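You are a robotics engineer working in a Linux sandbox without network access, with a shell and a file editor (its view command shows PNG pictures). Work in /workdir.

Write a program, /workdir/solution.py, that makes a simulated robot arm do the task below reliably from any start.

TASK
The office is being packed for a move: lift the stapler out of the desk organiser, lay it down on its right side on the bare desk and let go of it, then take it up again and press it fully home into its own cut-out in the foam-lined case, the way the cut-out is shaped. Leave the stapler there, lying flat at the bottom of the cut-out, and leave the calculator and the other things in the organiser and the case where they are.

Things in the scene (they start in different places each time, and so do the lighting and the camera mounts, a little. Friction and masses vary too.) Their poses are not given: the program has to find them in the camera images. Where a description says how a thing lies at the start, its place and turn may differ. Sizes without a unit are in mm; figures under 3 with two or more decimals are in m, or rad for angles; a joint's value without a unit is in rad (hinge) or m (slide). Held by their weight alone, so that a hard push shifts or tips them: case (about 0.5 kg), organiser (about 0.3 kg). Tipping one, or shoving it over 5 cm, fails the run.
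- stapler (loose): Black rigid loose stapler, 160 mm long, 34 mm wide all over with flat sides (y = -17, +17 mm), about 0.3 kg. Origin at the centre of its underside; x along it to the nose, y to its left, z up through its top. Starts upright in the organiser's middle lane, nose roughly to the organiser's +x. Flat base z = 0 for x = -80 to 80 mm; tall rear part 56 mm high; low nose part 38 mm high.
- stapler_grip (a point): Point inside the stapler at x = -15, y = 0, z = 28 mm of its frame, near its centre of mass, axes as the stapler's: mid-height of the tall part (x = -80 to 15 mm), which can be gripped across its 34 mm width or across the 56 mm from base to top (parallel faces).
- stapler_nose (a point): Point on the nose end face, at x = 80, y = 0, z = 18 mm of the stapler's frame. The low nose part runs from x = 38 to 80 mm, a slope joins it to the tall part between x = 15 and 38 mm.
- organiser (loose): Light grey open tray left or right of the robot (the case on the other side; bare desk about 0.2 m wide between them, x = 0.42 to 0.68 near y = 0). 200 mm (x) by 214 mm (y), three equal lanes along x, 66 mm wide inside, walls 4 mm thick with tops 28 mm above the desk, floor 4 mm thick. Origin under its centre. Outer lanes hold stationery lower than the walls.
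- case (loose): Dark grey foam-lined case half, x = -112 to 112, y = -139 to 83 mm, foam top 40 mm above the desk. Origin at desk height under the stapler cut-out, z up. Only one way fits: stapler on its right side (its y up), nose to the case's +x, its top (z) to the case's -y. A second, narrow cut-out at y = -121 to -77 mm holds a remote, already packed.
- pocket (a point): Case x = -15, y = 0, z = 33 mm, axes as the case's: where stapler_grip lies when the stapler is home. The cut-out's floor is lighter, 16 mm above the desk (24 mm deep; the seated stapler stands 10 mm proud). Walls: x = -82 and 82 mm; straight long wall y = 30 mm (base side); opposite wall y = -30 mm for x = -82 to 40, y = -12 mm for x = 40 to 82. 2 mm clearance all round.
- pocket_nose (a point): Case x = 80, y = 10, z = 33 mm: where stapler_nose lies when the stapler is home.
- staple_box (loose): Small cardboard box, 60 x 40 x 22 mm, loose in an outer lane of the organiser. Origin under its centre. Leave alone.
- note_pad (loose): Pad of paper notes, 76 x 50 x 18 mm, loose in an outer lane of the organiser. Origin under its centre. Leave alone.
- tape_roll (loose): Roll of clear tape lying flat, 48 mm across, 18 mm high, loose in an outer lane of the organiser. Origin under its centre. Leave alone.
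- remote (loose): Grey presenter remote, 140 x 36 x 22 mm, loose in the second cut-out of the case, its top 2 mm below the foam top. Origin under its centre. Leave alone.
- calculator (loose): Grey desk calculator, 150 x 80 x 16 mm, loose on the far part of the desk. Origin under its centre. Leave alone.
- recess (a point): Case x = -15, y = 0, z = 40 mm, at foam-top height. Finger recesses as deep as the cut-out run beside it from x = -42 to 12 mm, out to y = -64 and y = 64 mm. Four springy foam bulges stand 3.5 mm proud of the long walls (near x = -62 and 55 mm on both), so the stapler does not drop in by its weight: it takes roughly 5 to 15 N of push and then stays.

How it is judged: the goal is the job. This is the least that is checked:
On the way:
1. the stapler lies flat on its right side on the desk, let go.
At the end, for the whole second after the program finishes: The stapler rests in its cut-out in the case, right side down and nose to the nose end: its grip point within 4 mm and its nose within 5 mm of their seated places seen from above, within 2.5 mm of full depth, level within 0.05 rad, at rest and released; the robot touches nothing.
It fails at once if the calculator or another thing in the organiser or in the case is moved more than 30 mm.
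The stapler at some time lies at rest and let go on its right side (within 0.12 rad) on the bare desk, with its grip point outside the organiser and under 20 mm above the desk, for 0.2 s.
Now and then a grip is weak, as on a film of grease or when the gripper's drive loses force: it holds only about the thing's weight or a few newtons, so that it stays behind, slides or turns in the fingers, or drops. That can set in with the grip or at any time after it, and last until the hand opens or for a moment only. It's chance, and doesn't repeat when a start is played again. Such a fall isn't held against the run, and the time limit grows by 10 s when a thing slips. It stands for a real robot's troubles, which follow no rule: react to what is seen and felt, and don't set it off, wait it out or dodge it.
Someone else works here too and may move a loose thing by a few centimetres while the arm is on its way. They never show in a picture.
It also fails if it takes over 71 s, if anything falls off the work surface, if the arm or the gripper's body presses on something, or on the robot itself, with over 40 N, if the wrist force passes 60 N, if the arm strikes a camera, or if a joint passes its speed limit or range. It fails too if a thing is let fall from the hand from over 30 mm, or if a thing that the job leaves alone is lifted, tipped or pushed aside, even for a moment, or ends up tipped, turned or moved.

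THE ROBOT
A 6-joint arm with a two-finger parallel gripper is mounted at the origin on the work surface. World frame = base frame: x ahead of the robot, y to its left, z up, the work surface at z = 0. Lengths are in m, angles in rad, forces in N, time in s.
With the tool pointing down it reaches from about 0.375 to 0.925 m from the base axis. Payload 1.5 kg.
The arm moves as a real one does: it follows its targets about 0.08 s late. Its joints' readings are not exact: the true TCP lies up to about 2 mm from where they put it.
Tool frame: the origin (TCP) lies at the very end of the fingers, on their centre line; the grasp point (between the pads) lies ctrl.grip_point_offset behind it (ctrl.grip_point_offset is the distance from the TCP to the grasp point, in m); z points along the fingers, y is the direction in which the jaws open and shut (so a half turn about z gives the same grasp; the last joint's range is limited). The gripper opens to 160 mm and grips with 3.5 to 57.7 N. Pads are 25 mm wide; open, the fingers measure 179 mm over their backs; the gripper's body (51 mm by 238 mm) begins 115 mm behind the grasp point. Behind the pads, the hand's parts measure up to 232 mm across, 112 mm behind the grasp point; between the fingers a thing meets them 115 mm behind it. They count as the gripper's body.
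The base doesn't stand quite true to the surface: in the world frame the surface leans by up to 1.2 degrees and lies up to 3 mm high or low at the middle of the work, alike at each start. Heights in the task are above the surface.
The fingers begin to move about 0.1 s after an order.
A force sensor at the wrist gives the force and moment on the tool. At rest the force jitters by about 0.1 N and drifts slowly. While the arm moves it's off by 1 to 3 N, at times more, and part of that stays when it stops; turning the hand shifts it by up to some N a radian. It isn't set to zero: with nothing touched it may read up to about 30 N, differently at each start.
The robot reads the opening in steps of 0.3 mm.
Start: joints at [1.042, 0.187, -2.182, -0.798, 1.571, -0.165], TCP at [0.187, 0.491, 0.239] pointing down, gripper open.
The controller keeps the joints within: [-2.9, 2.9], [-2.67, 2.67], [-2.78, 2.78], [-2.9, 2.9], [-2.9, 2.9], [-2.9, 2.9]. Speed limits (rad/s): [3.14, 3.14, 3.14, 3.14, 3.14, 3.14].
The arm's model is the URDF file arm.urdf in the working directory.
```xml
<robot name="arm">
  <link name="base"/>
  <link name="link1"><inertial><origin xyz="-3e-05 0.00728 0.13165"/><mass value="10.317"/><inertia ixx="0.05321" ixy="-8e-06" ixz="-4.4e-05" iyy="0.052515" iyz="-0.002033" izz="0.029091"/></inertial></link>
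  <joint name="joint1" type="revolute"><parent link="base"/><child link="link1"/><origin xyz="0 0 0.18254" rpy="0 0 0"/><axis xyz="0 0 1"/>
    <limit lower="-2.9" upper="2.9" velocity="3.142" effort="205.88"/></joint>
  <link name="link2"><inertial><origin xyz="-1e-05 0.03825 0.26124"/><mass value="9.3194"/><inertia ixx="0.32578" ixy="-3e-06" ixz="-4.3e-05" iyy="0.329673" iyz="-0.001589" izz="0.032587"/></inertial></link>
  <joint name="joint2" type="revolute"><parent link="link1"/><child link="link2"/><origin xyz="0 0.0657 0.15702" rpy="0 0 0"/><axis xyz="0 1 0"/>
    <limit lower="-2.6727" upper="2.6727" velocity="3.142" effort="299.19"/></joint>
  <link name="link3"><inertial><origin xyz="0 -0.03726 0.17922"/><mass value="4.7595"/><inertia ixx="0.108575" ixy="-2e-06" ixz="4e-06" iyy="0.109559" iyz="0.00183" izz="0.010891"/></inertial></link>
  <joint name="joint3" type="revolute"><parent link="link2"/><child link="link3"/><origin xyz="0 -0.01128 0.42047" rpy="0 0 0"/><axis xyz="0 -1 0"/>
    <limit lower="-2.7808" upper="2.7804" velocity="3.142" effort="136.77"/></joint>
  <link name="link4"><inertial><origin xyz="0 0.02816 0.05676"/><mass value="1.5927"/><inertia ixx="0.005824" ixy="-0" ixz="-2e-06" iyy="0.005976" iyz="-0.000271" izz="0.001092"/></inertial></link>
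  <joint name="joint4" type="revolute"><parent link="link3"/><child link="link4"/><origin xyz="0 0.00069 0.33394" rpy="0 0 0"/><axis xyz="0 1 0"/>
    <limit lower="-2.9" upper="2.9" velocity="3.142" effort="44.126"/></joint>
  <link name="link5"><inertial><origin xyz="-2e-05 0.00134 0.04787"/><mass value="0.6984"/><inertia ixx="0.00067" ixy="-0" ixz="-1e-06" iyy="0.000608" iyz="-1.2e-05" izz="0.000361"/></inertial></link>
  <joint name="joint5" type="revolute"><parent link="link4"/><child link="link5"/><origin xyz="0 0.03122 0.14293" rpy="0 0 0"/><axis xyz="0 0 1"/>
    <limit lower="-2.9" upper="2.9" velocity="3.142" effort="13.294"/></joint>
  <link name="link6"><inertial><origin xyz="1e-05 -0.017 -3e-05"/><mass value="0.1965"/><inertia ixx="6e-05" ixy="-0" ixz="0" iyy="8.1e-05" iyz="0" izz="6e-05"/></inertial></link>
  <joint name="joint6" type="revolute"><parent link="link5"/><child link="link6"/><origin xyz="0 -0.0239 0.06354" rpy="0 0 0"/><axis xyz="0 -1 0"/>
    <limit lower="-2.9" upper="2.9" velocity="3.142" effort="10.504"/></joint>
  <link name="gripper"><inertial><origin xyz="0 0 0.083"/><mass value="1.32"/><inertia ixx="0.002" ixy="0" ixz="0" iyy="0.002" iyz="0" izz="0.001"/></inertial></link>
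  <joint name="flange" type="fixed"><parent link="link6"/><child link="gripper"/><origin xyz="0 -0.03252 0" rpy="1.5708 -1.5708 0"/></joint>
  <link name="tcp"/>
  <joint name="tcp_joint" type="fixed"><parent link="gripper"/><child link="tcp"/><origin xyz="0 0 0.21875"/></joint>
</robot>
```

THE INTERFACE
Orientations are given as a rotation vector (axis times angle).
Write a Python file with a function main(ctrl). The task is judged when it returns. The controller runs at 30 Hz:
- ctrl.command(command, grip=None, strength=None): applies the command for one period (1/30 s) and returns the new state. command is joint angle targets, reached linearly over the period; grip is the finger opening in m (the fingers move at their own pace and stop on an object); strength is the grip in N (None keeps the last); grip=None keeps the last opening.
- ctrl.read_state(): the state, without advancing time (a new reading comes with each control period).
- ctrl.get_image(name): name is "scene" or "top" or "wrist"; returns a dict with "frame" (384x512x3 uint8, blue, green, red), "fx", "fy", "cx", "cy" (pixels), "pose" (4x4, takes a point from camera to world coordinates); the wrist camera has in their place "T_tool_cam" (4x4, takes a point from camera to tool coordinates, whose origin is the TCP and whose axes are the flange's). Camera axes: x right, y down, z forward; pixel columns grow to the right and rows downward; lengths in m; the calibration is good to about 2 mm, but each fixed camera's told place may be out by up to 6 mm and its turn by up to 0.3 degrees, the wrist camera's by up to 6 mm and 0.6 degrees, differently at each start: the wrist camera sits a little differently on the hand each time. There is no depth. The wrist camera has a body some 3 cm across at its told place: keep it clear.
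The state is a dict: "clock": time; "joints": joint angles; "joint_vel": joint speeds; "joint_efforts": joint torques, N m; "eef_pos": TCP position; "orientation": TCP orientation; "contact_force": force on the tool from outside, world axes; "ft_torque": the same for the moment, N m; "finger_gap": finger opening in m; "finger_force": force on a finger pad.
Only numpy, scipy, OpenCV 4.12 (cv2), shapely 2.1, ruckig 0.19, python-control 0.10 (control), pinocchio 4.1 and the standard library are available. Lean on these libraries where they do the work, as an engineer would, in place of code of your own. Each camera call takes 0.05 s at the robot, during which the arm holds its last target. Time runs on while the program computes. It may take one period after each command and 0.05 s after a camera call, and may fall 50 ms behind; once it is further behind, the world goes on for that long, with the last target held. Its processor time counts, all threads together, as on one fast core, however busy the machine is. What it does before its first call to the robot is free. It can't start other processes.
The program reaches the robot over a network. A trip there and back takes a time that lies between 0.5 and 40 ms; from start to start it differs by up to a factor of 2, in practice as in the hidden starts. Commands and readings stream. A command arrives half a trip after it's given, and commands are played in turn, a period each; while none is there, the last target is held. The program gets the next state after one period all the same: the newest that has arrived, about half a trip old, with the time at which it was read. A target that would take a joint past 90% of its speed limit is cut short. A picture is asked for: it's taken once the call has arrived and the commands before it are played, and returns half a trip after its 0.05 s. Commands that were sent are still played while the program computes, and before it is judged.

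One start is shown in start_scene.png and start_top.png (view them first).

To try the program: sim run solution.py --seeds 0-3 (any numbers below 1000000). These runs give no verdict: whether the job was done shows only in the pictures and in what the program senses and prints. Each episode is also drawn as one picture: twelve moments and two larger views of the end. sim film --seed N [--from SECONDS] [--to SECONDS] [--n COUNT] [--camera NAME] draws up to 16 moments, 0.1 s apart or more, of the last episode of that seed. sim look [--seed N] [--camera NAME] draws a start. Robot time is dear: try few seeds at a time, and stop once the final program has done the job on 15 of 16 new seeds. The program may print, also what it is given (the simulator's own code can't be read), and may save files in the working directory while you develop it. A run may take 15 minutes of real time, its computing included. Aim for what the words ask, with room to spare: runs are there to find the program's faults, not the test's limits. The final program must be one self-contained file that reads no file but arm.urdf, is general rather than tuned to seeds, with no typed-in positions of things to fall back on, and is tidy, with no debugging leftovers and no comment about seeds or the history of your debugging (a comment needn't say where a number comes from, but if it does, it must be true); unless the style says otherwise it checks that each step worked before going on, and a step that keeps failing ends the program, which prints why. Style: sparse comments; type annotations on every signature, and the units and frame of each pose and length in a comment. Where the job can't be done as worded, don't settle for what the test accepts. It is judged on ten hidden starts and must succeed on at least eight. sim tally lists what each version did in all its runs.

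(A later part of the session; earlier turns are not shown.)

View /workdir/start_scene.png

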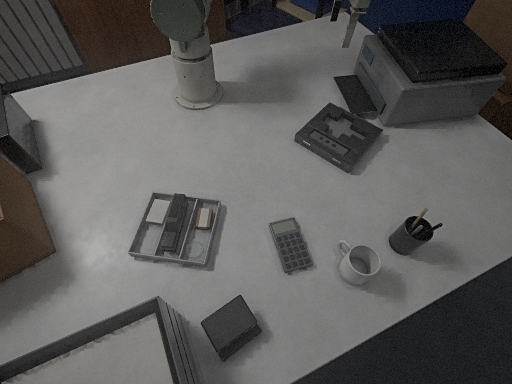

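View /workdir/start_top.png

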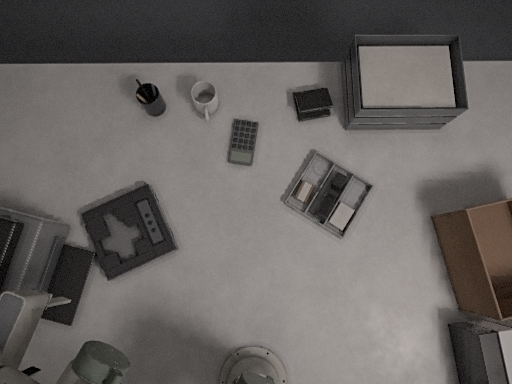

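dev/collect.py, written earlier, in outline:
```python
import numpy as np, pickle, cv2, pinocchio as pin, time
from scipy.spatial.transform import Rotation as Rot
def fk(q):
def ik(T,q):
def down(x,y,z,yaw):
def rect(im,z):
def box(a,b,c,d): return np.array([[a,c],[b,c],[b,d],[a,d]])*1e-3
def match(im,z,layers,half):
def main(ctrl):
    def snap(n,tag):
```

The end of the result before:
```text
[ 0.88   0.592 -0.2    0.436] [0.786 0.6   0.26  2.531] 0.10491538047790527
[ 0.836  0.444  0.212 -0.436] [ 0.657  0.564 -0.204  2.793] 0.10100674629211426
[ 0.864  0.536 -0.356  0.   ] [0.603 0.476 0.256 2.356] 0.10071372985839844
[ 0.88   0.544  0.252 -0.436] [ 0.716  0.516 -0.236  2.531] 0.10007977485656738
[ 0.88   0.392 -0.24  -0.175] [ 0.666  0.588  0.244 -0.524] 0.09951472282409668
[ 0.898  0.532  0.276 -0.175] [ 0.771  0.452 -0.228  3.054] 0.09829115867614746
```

```bash
cd /workdir; sim run dev/collect.py --seeds 1-3; ls data; cat > dev/sheet.py <<'E'
import cv2,numpy as np,pickle,sys
d=pickle.load(open(sys.argv[1],'rb'))
I=[i['frame'] for i in d['log'] if i['name']=='wrist'][2:]
I+=[I[0]*0]*(-len(I)%4)
m=np.vstack([np.hstack(I[k:k+4]) for k in range(0,len(I),4)])
cv2.imwrite('m.png',(255*(m/255)**.7).astype(np.uint8))
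E
python3 dev/sheet.py data/col_592.pkl
```

View /workdir/m.png

```text
seed 1: ran (22.45 s, 0.12 s of it while the program computed)
  peaks (forces smoothed over 0.04 s; joint_speed as a share of its limit): {'wrist_N': 7.95, 'joint_speed': 0.75}
  printed:
    (0.8812662959098816, 0.5920000000000001, -0.19999999999999996, np.float64(0.4363323129985824)) (0.7832584977149963, 0.6000000000000001, 0.26, np.float64(2.530727415391778))
    via [2.85 5.75 4.18 3.27 2.98 2.41 1.93] [-1.4459  0.9562 -0.525 ] [ 0.2505 -9.0079 -3.8849] 7.392257777016908e-07
    stapler [6.67 6.36 3.53 1.32 1.59 1.45 1.27] [-0.1594  1.0147  0.5473] [-1.1973 -8.0328 -4.1945] 6.589152702907164e-07
    stapler [2.59 1.52 0.29 0.14 0.44 0.39 0.34] [ 0.2297 -0.0359  0.3537] [-0.7915 -8.1373 -4.1211] 6.581184630594095e-07
    stapler [0.56 0.49 0.43 0.48 0.58 0.62 0.53] [ 0.1253 -0.0823  0.3941] [ 0.464  -8.9505 -4.0393] 6.681519085227627e-07
    stapler [0.1  0.1  0.1  0.1  0.11 0.1  0.1 ] [ 0.0419 -0.0908  0.0081] [-0.3934 -6.6143 -4.034 ] 7.804404039690738e-07
    desk [2.03 1.61 1.66 1.47 1.01 0.66 0.47] [0.2297 0.2431 0.2436] [-0.1504 -8.7509 -4.0649] 8.035135217512846e-07
    desk [0.01 0.   0.   0.   0.01 0.   0.  ] [ 0.0027 -0.0044  0.001 ] [-0.0133 -8.7457 -4.0374] 8.035136162847753e-07
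    desk [0.01 0.01 0.   0.01 0.   0.   0.01] [ 0.0002 -0.0044  0.0001] [ 0.0041 -8.7078 -4.0318] 8.035136162702118e-07
    case [2.07 4.16 3.32 4.09 2.92 2.63 2.12] [-0.8061  1.0426 -1.0658] [ 0.2066 -8.9729 -4.1991] 7.279066603638196e-07
    case [2.58 1.62 0.66 0.52 0.99 0.93 0.86] [ 0.5476 -0.2326  0.7553] [ 0.3791 -9.0529 -4.2065] 7.281980404227895e-07
    case [3.11 2.01 0.38 0.52 1.05 1.   0.97] [ 0.5004 -0.316   0.8675] [ 0.3167 -8.9811 -3.9141] 7.282532019647903e-07
    case [1.51 1.32 0.94 0.62 0.4  0.26 0.19] [-0.1659 -0.0424 -0.0302] [ 1.7068 -8.4046 -3.9431] 8.017979897800842e-07
    case [0.09 0.09 0.08 0.08 0.08 0.08 0.08] [-0.0522 -0.0646 -0.0228] [-0.8529 -8.145  -3.8558] 5.803073552801408e-07
seed 2: ran (21.44 s, 0.12 s of it while the program computed)
  peaks (forces smoothed over 0.04 s; joint_speed as a share of its limit): {'wrist_N': 10.3, 'joint_speed': 0.74}
  printed:
    (0.8401055932044983, 0.44, 0.19200000000000006, np.float64(-0.3490658503988659)) (0.6598784327507019, 0.5800000000000001, -0.21999999999999997, np.float64(2.792526803190927))
    via [2.85 5.75 4.18 3.27 2.99 2.41 1.94] [-1.4526  0.9727 -0.5247] [ -0.5768  -3.8628 -13.5837] 7.392256391181018e-07
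    stapler [ 7.   10.37  5.33  2.19  1.64  1.9   1.78] [0.8699 1.5817 0.1694] [ -0.9925  -3.8599 -13.4167] 7.558301766130704e-07
    stapler [2.51 1.5  0.29 0.04 0.54 0.46 0.45] [ 0.2527 -0.1679  0.4546] [ -0.9815  -3.8261 -13.2383] 7.550389797550405e-07
    stapler [0.51 0.47 0.44 0.49 0.56 0.58 0.43] [ 0.0134 -0.0636  0.3147] [ -0.7721  -3.5451 -13.3407] 6.041174183124554e-07
    stapler [0.02 0.02 0.03 0.02 0.03 0.02 0.02] [-0.0074 -0.0206  0.0071] [ -1.2761  -3.2155 -13.5325] 8.03324426867924e-07
    desk [1.38 1.45 1.73 1.15 1.04 0.94 0.95] [ 0.7722 -0.2801  0.4658] [ -0.8671  -3.8784 -13.1266] 8.035135307559631e-07
    desk [0.11 0.11 0.11 0.11 0.11 0.11 0.1 ] [ 0.0058 -0.1069  0.0068] [ -0.9554  -3.9165 -13.3187] 8.035136046424167e-07
    desk [0.1  0.1  0.1  0.11 0.11 0.1  0.1 ] [ 0.0081 -0.1019  0.0061] [ -0.8823  -3.9269 -13.4442] 8.035136048143576e-07
    case [0.8  2.17 1.29 1.15 1.1  1.01 0.88] [ 0.0376 -0.7714 -0.4155] [ -1.193   -3.853  -13.2156] 7.546209780939783e-07
    case [2.07 1.74 0.96 1.1  1.39 1.09 0.87] [0.4857 0.0966 0.6144] [ -0.9321  -3.5986 -13.4158] 7.550545272350107e-07
    case [2.04 1.78 0.77 1.26 1.55 1.25 1.14] [0.6664 0.238  0.8741] [ -1.0503  -3.7314 -13.3448] 7.550934169042733e-07
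    case [1.07 1.44 1.55 1.16 0.89 0.67 0.55] [-0.3842 -0.0206 -0.2816] [ -0.5084  -3.6643 -13.4432] 6.042332931222028e-07
    case [0.16 0.15 0.15 0.16 0.15 0.16 0.15] [-0.0927  0.0591 -0.1136] [ -1.55    -3.2189 -13.375 ] 8.033208202529174e-07
seed 3: stopped at 10.65 s: joint 6 passed its speed limit (10.65 s, 0.12 s of it while the program computed)
  peaks (forces smoothed over 0.04 s; joint_speed as a share of its limit): {'wrist_N': 7.95, 'joint_speed': 1.22}
  printed:
    (0.8637732863426208, 0.532, -0.344, np.float64(0.08726646259971647)) (0.7184582948684692, 0.8400000000000001, 0.30800000000000005, np.float64(-2.356194490192345))
    via [3.11 5.63 4.05 3.23 2.92 2.34 1.89] [-1.4149  0.9786 -0.5059] [ 4.3445 -0.6567  0.0212] 7.392176152032359e-07
    stapler [14.81 12.51  6.69  1.66  1.55  1.36  1.24] [-0.5544  1.0861  0.3049] [ 4.3585 -0.5196 -0.1872] 5.689095052829884e-07
    stapler [0.79 0.44 1.37 0.79 0.2  0.14 0.17] [ 0.1418 -0.0553  0.0362] [ 4.2194 -0.3001  0.1834] 5.681854481354165e-07
    stapler [0.59 0.33 0.17 0.25 0.39 0.28 0.3 ] [ 0.0485 -0.0454  0.356 ] [ 4.0105 -0.043   0.0831] 7.354714152141284e-07
    stapler [0.15 0.14 0.15 0.11 0.06 0.09 0.06] [ 0.0084 -0.0499 -0.0388] [ 4.2433 -0.9403 -0.0439] 7.354218519717293e-07
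seed 1 drawn, picture: /workdir/pics/film_4_1.png
seed 2 drawn, picture: /workdir/pics/film_4_2.png
seed 3 drawn, picture: /workdir/pics/film_4_3.png
3 run
col_440.pkl
col_592.pkl
probe.pkl
```

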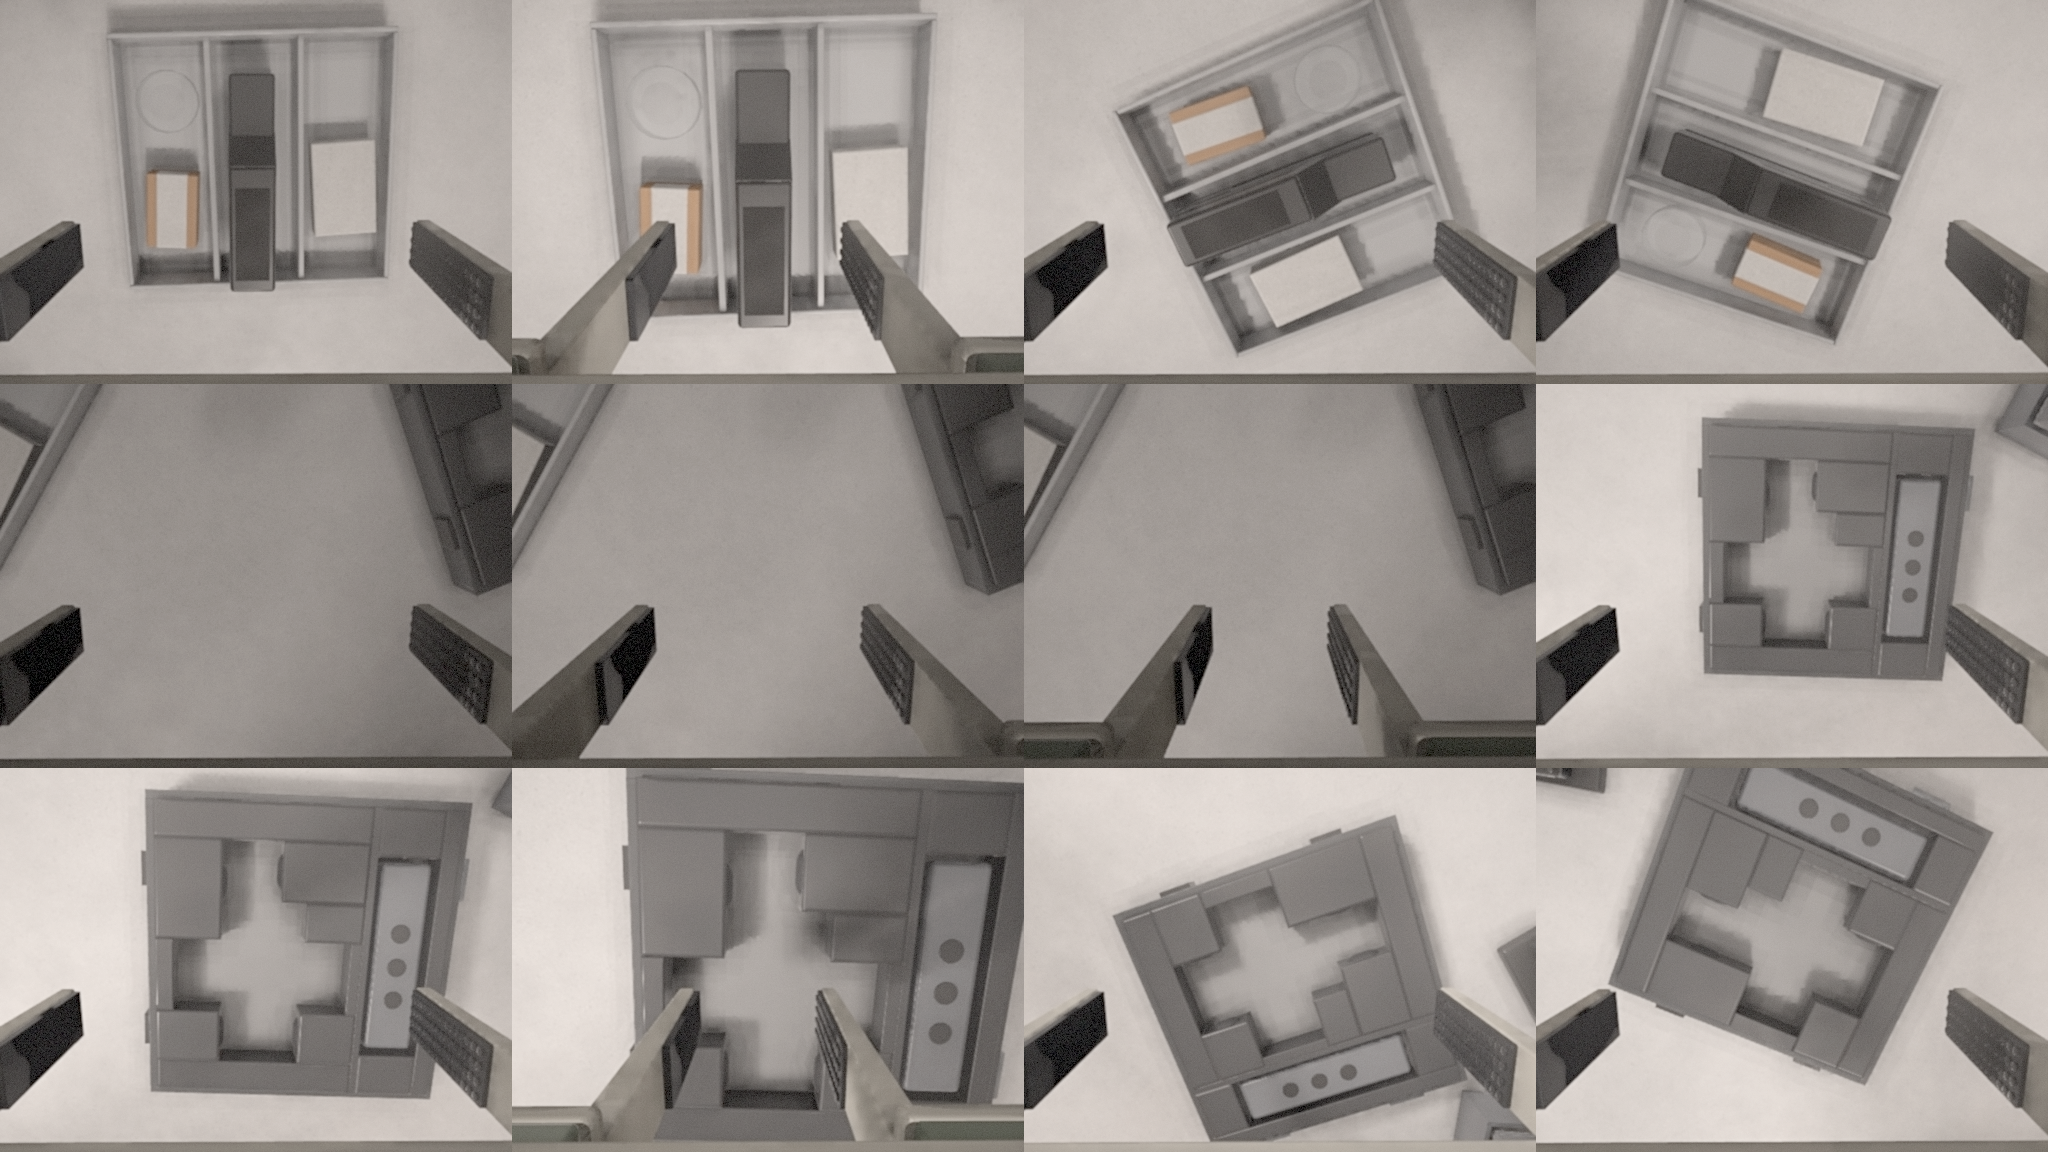

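```bash
cd /workdir; python3 -c "
import cv2,numpy as np,pickle
for f in ('col_592','col_440'):
  d=pickle.load(open(f'data/{f}.pkl','rb'))
  W=[i for i in d['log'] if i['name']=='wrist']; print({k:W[0][k] for k in ('fx','fy','cx','cy','T_tool_cam')})
g=lambda m:(255*(m/255)**.7).astype(np.uint8)
z=lambda m,k:cv2.resize(g(m),None,fx=k,fy=k,interpolation=cv2.INTER_CUBIC)
a=np.hstack([z(W[4]['frame'][60:316,100:420],3),z(W[7]['frame'][128:384,96:416],3)])
b=np.hstack([z(W[10]['frame'][10:340,140:460],3),z(W[11]['frame'][0:330,80:400],3)])
cv2.imwrite('m.png',np.vstack([a,b]))"
```

View /workdir/m.png

```text
{'fx': 422.906977802566, 'fy': 422.906977802566, 'cx': 253.10720714687315, 'cy': 191.2272234262895, 'T_tool_cam': array([[-6.16720775e-04, -9.77296143e-01, -2.11877011e-01,
         6.72916430e-02],
       [ 9.99999805e-01, -5.81487288e-04, -2.28601348e-04,
        -8.96580437e-04],
       [ 1.00207427e-04, -2.11877111e-01,  9.77296311e-01,
        -1.98062433e-01],
       [ 0.00000000e+00,  0.00000000e+00,  0.00000000e+00,
         1.00000000e+00]])}
{'fx': 422.906977802566, 'fy': 422.906977802566, 'cx': 253.10720714687315, 'cy': 191.2272234262895, 'T_tool_cam': array([[-6.16720775e-04, -9.77296143e-01, -2.11877011e-01,
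         6.72843466e-02],
       [ 9.99999805e-01, -5.81487288e-04, -2.28601348e-04,
        -9.08904629e-04],
       [ 1.00207427e-04, -2.11877111e-01,  9.77296311e-01,
        -1.98064266e-01],
       [ 0.00000000e+00,  0.00000000e+00,  0.00000000e+00,
         1.00000000e+00]])}
```

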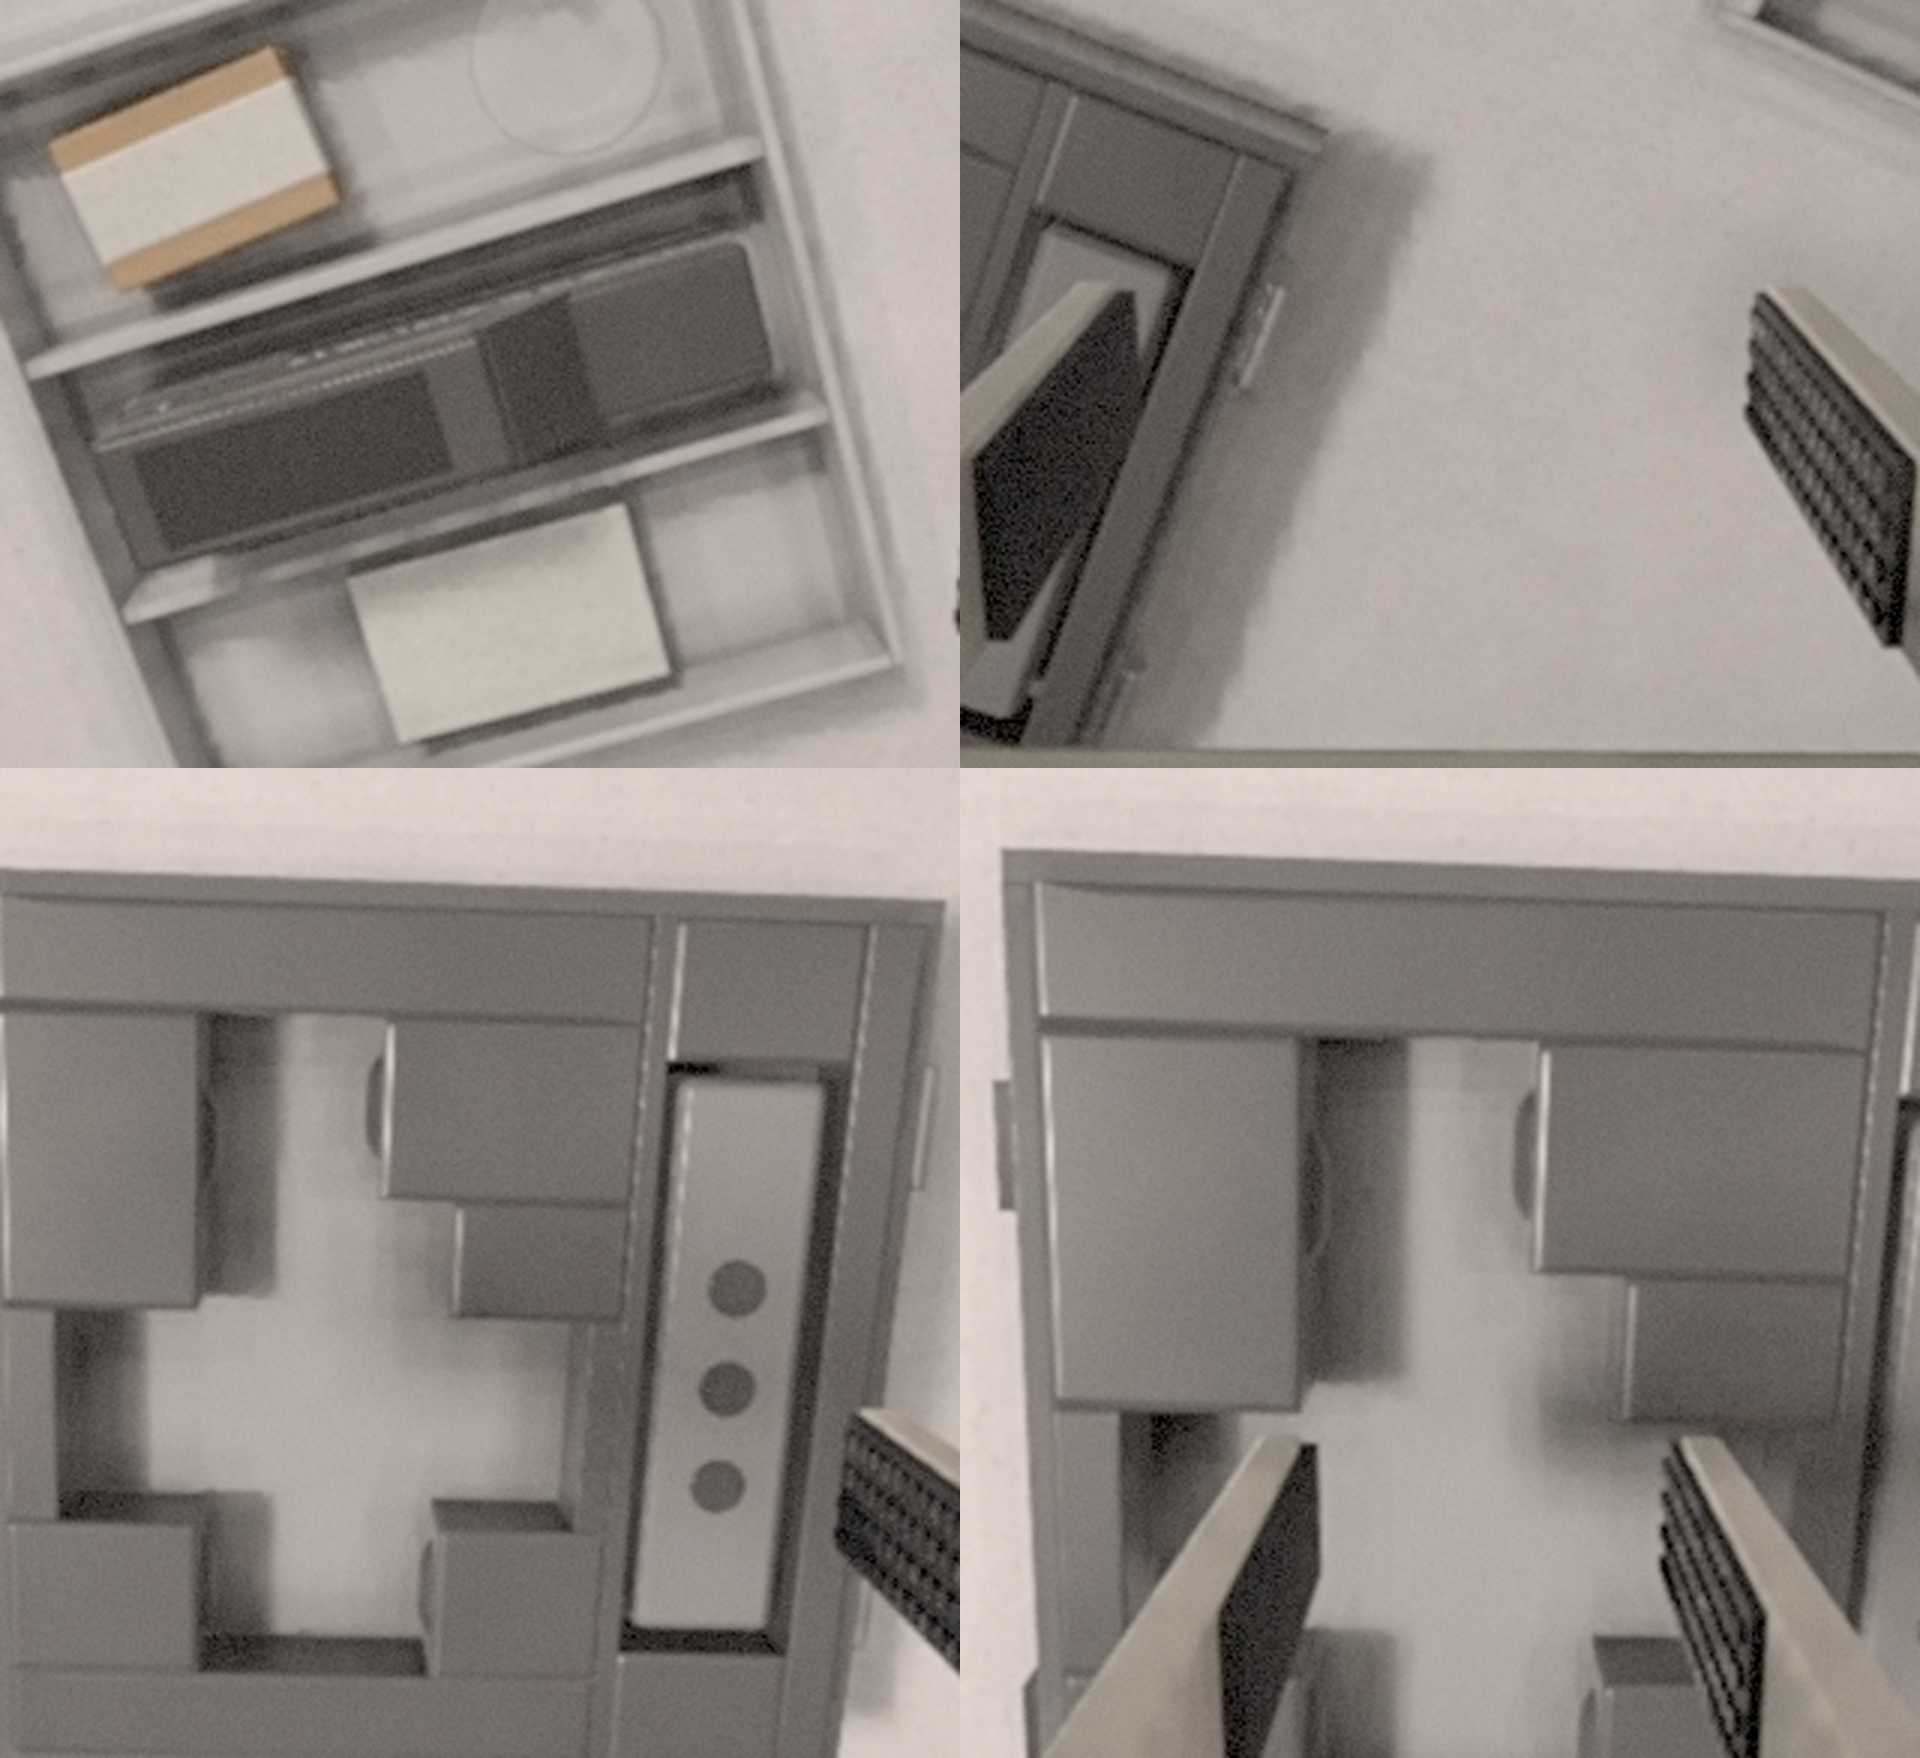

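```bash
cd /workdir; cat > dev/ba.py <<'E'
import sys; sys.path.insert(0,'dev')
from collect import *
from scipy.optimize import least_squares
from scipy.ndimage import map_coordinates
np.set_printoptions(precision=3,suppress=True,linewidth=160)
def se3(v):
    T=np.eye(4); T[:3,:3]=Rot.from_rotvec(v[3:]).as_matrix(); T[:3,3]=v[:3]; return T
def ap(T,P): return P@T[:3,:3].T+T[:3,3]
def proj(im,C,k=0,df=0):
    n=C[:,:2]/C[:,2:]; n=n*(1+k*(n**2).sum(1,keepdims=True))
    return n*im['fx']*(1+df)+[im['cx'],im['cy']]
# segments: a,b (light side is to the right of a->b seen from above i.e. CCW round dark)
SEG=[((-112,-139),(112,-139)),((112,-139),(112,83)),((112,83),(-112,83)),((-112,83),(-112,-139))]
pk=[(-82,-30),(-82,30),(-42,30),(-42,64),(12,64),(12,30),(82,30),(82,-12),(40,-12),(40,-30),(12,-30),(12,-64),(-42,-64),(-42,-30)]
SEG+=[(pk[i],pk[(i+1)%len(pk)]) for i in range(len(pk))]
P=[];N=[];ID=[]
for i,(a,b) in enumerate(SEG):
    a=np.array(a,float);b=np.array(b,float);L=np.linalg.norm(b-a);d=(b-a)/L
    for t in np.arange(3,L-2,3): P.append([*(a+d*t),40]);N.append([d[1],-d[0],0]);ID.append(i)
P=np.array(P)*1e-3;N=np.array(N);ID=np.array(ID)
def search(g,u,n,R):
    s=np.arange(-R,R+.01,.5); t=np.stack([-n[:,1],n[:,0]],1); pr=0
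    for o in (-1.5,0,1.5):
        X=u[:,None]+s[None,:,None]*n[:,None]+o*t[:,None]
        pr=pr+map_coordinates(g,[X[...,1],X[...,0]],order=1,mode='nearest')/3
    G=(pr[:,2:]-pr[:,:-2]); s=s[1:-1]; k=np.clip(G.argmax(1),1,len(s)-2); r=np.arange(len(u))
    a,b,c=G[r,k-1],G[r,k],G[r,k+1]; return s[k]+.25*np.clip((a-c)/(a-2*b+c-1e-9),-1,1),b
for f in sys.argv[1:]:
    d=pickle.load(open(f,'rb')); W=[i for i in d['log'] if i['tag']=='case']
    for w in W: w['g']=cv2.GaussianBlur(cv2.cvtColor(w['frame'],6).astype(np.float32),(0,0),.8); w['T']=fk(w['s']['joints'])
    def U(x,w,p):
        T=np.linalg.inv(w['T']@w['T_tool_cam']@se3(x[6:12]))@se3(x[:6]); return proj(w,ap(T,p),x[12],x[13])
    def PP(x):
        p=P.copy(); o=ID<4; p[o]+=N[o]*x[14]; p[o,2]+=x[15]; return p
    x=np.zeros(16); x[:2]=d['c'][1:3]; x[5]=d['c'][3]
    for R in (25,15,8,4,3,3):
        obs=[]
        for w in W:
            p=PP(x); u=U(x,w,p); t=U(x,w,p+np.cross(N,[0,0,1])*1e-3)-u; n=np.stack([-t[:,1],t[:,0]],1); n/=np.linalg.norm(n,axis=1,keepdims=True)
            n*=np.sign(((U(x,w,p+N*1e-3)-u)*n).sum(1))[:,None]
            off,st=search(w['g'],u,n,R)
            cam=ap(np.linalg.inv(se3(x[:6]))@w['T']@w['T_tool_cam'],np.zeros((1,3)))
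            vis=((cam-p)*N).sum(1)<0
            ok=(u>5).all(1)&(u[:,0]<506)&(u[:,1]<330)&(st>4)&vis&((ID<4)|(R<5))
            obs.append((ok,(u+off[:,None]*n)[ok],n[ok]))
        def res(x,cat=True):
            r=[((U(x,w,PP(x)[ok])-m)*n).sum(1) for w,(ok,m,n) in zip(W,obs)]
            if not cat: return r
            return np.concatenate(r+[x[6:9]/.002,x[9:12]/.004,x[12:14]/(.05 if R<10 else 1e-4),x[14:]/(.01 if R<10 else 1e-5),x[3:5]/.02,[x[2]/.005]])
        x=least_squares(res,x,loss='cauchy' if R<10 else 'soft_l1',f_scale=max(.4,R/10),x_scale=.01).x
    print(f,'pose',x[:6]*1e3,'cam',x[6:12]*1e3,'k,df',x[12:14],'rim',x[14:]*1e3)
    out=[]
    for w,r,(ok,m,n) in zip(W,res(x,False),obs):
        print(np.median(np.abs(r)).round(2),' '.join('%d:%.1f'%(i,np.median(r[ID[ok]==i])) for i in np.unique(ID[ok])))
        im=cv2.resize(w['frame'],None,fx=2,fy=2,interpolation=cv2.INTER_CUBIC); im=(255*(im/255)**.7).astype(np.uint8)
        for u in U(x,w,PP(x)): cv2.circle(im,np.round((u+.25)*2).astype(int),1,(0,0,255),-1)
        out.append(im)
    cv2.imwrite('m.png',np.vstack([np.hstack(out[1:3]),np.hstack(out[3:5])]))
E
python3 dev/ba.py data/col_592.pkl data/col_440.pkl
```

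View /workdir/m.png

```text
data/col_592.pkl pose [ 603.382 -206.13     0.277   13.045  -12.065  398.423] cam [ 5.25  -2.98   0.168 -1.133 -0.665  0.21 ] k,df [-0.007  0.003] rim [-0.38  -4.871]
0.23 0:-0.2 1:-0.3 2:0.3 3:0.1 8:0.2 12:-0.3 14:0.1
0.15 0:0.3 1:0.0 2:-0.0 3:-0.1 8:-0.1 12:-0.1 14:0.1
0.18 0:-0.2 1:-0.0 2:0.0 8:0.3 12:-0.0 14:0.2
0.16 0:-0.2 1:0.1 2:-0.2 3:-0.0 5:-1.5 8:-0.1 9:-0.6 14:-0.3
0.14 0:0.0 1:0.1 2:-0.1 3:0.1 8:-1.0 11:-0.6 13:-0.4 14:-0.6 17:-2.2
data/col_440.pkl pose [ 437.876  200.8      3.813   14.126   -8.149 -380.532] cam [-0.745 -3.401  0.167  0.249 -1.229 -0.092] k,df [0.001 0.002] rim [-1.114 -4.382]
0.11 0:-0.1 1:-0.0 2:-0.2 3:0.0 8:0.2 12:-0.2 14:0.1
0.13 0:-0.1 1:0.1 2:-0.0 8:0.1 12:-0.2 14:0.1
0.15 0:-0.1 1:-0.0 2:0.0 8:0.5 12:-0.1 14:-1.0
0.15 0:0.0 1:0.1 2:-0.0 3:0.2 8:-0.0 9:-2.2 14:-0.1
0.18 0:-0.5 1:0.1 2:-0.4 3:0.1 8:-0.0 11:-1.2 13:-1.8 14:0.2 17:-2.1
```

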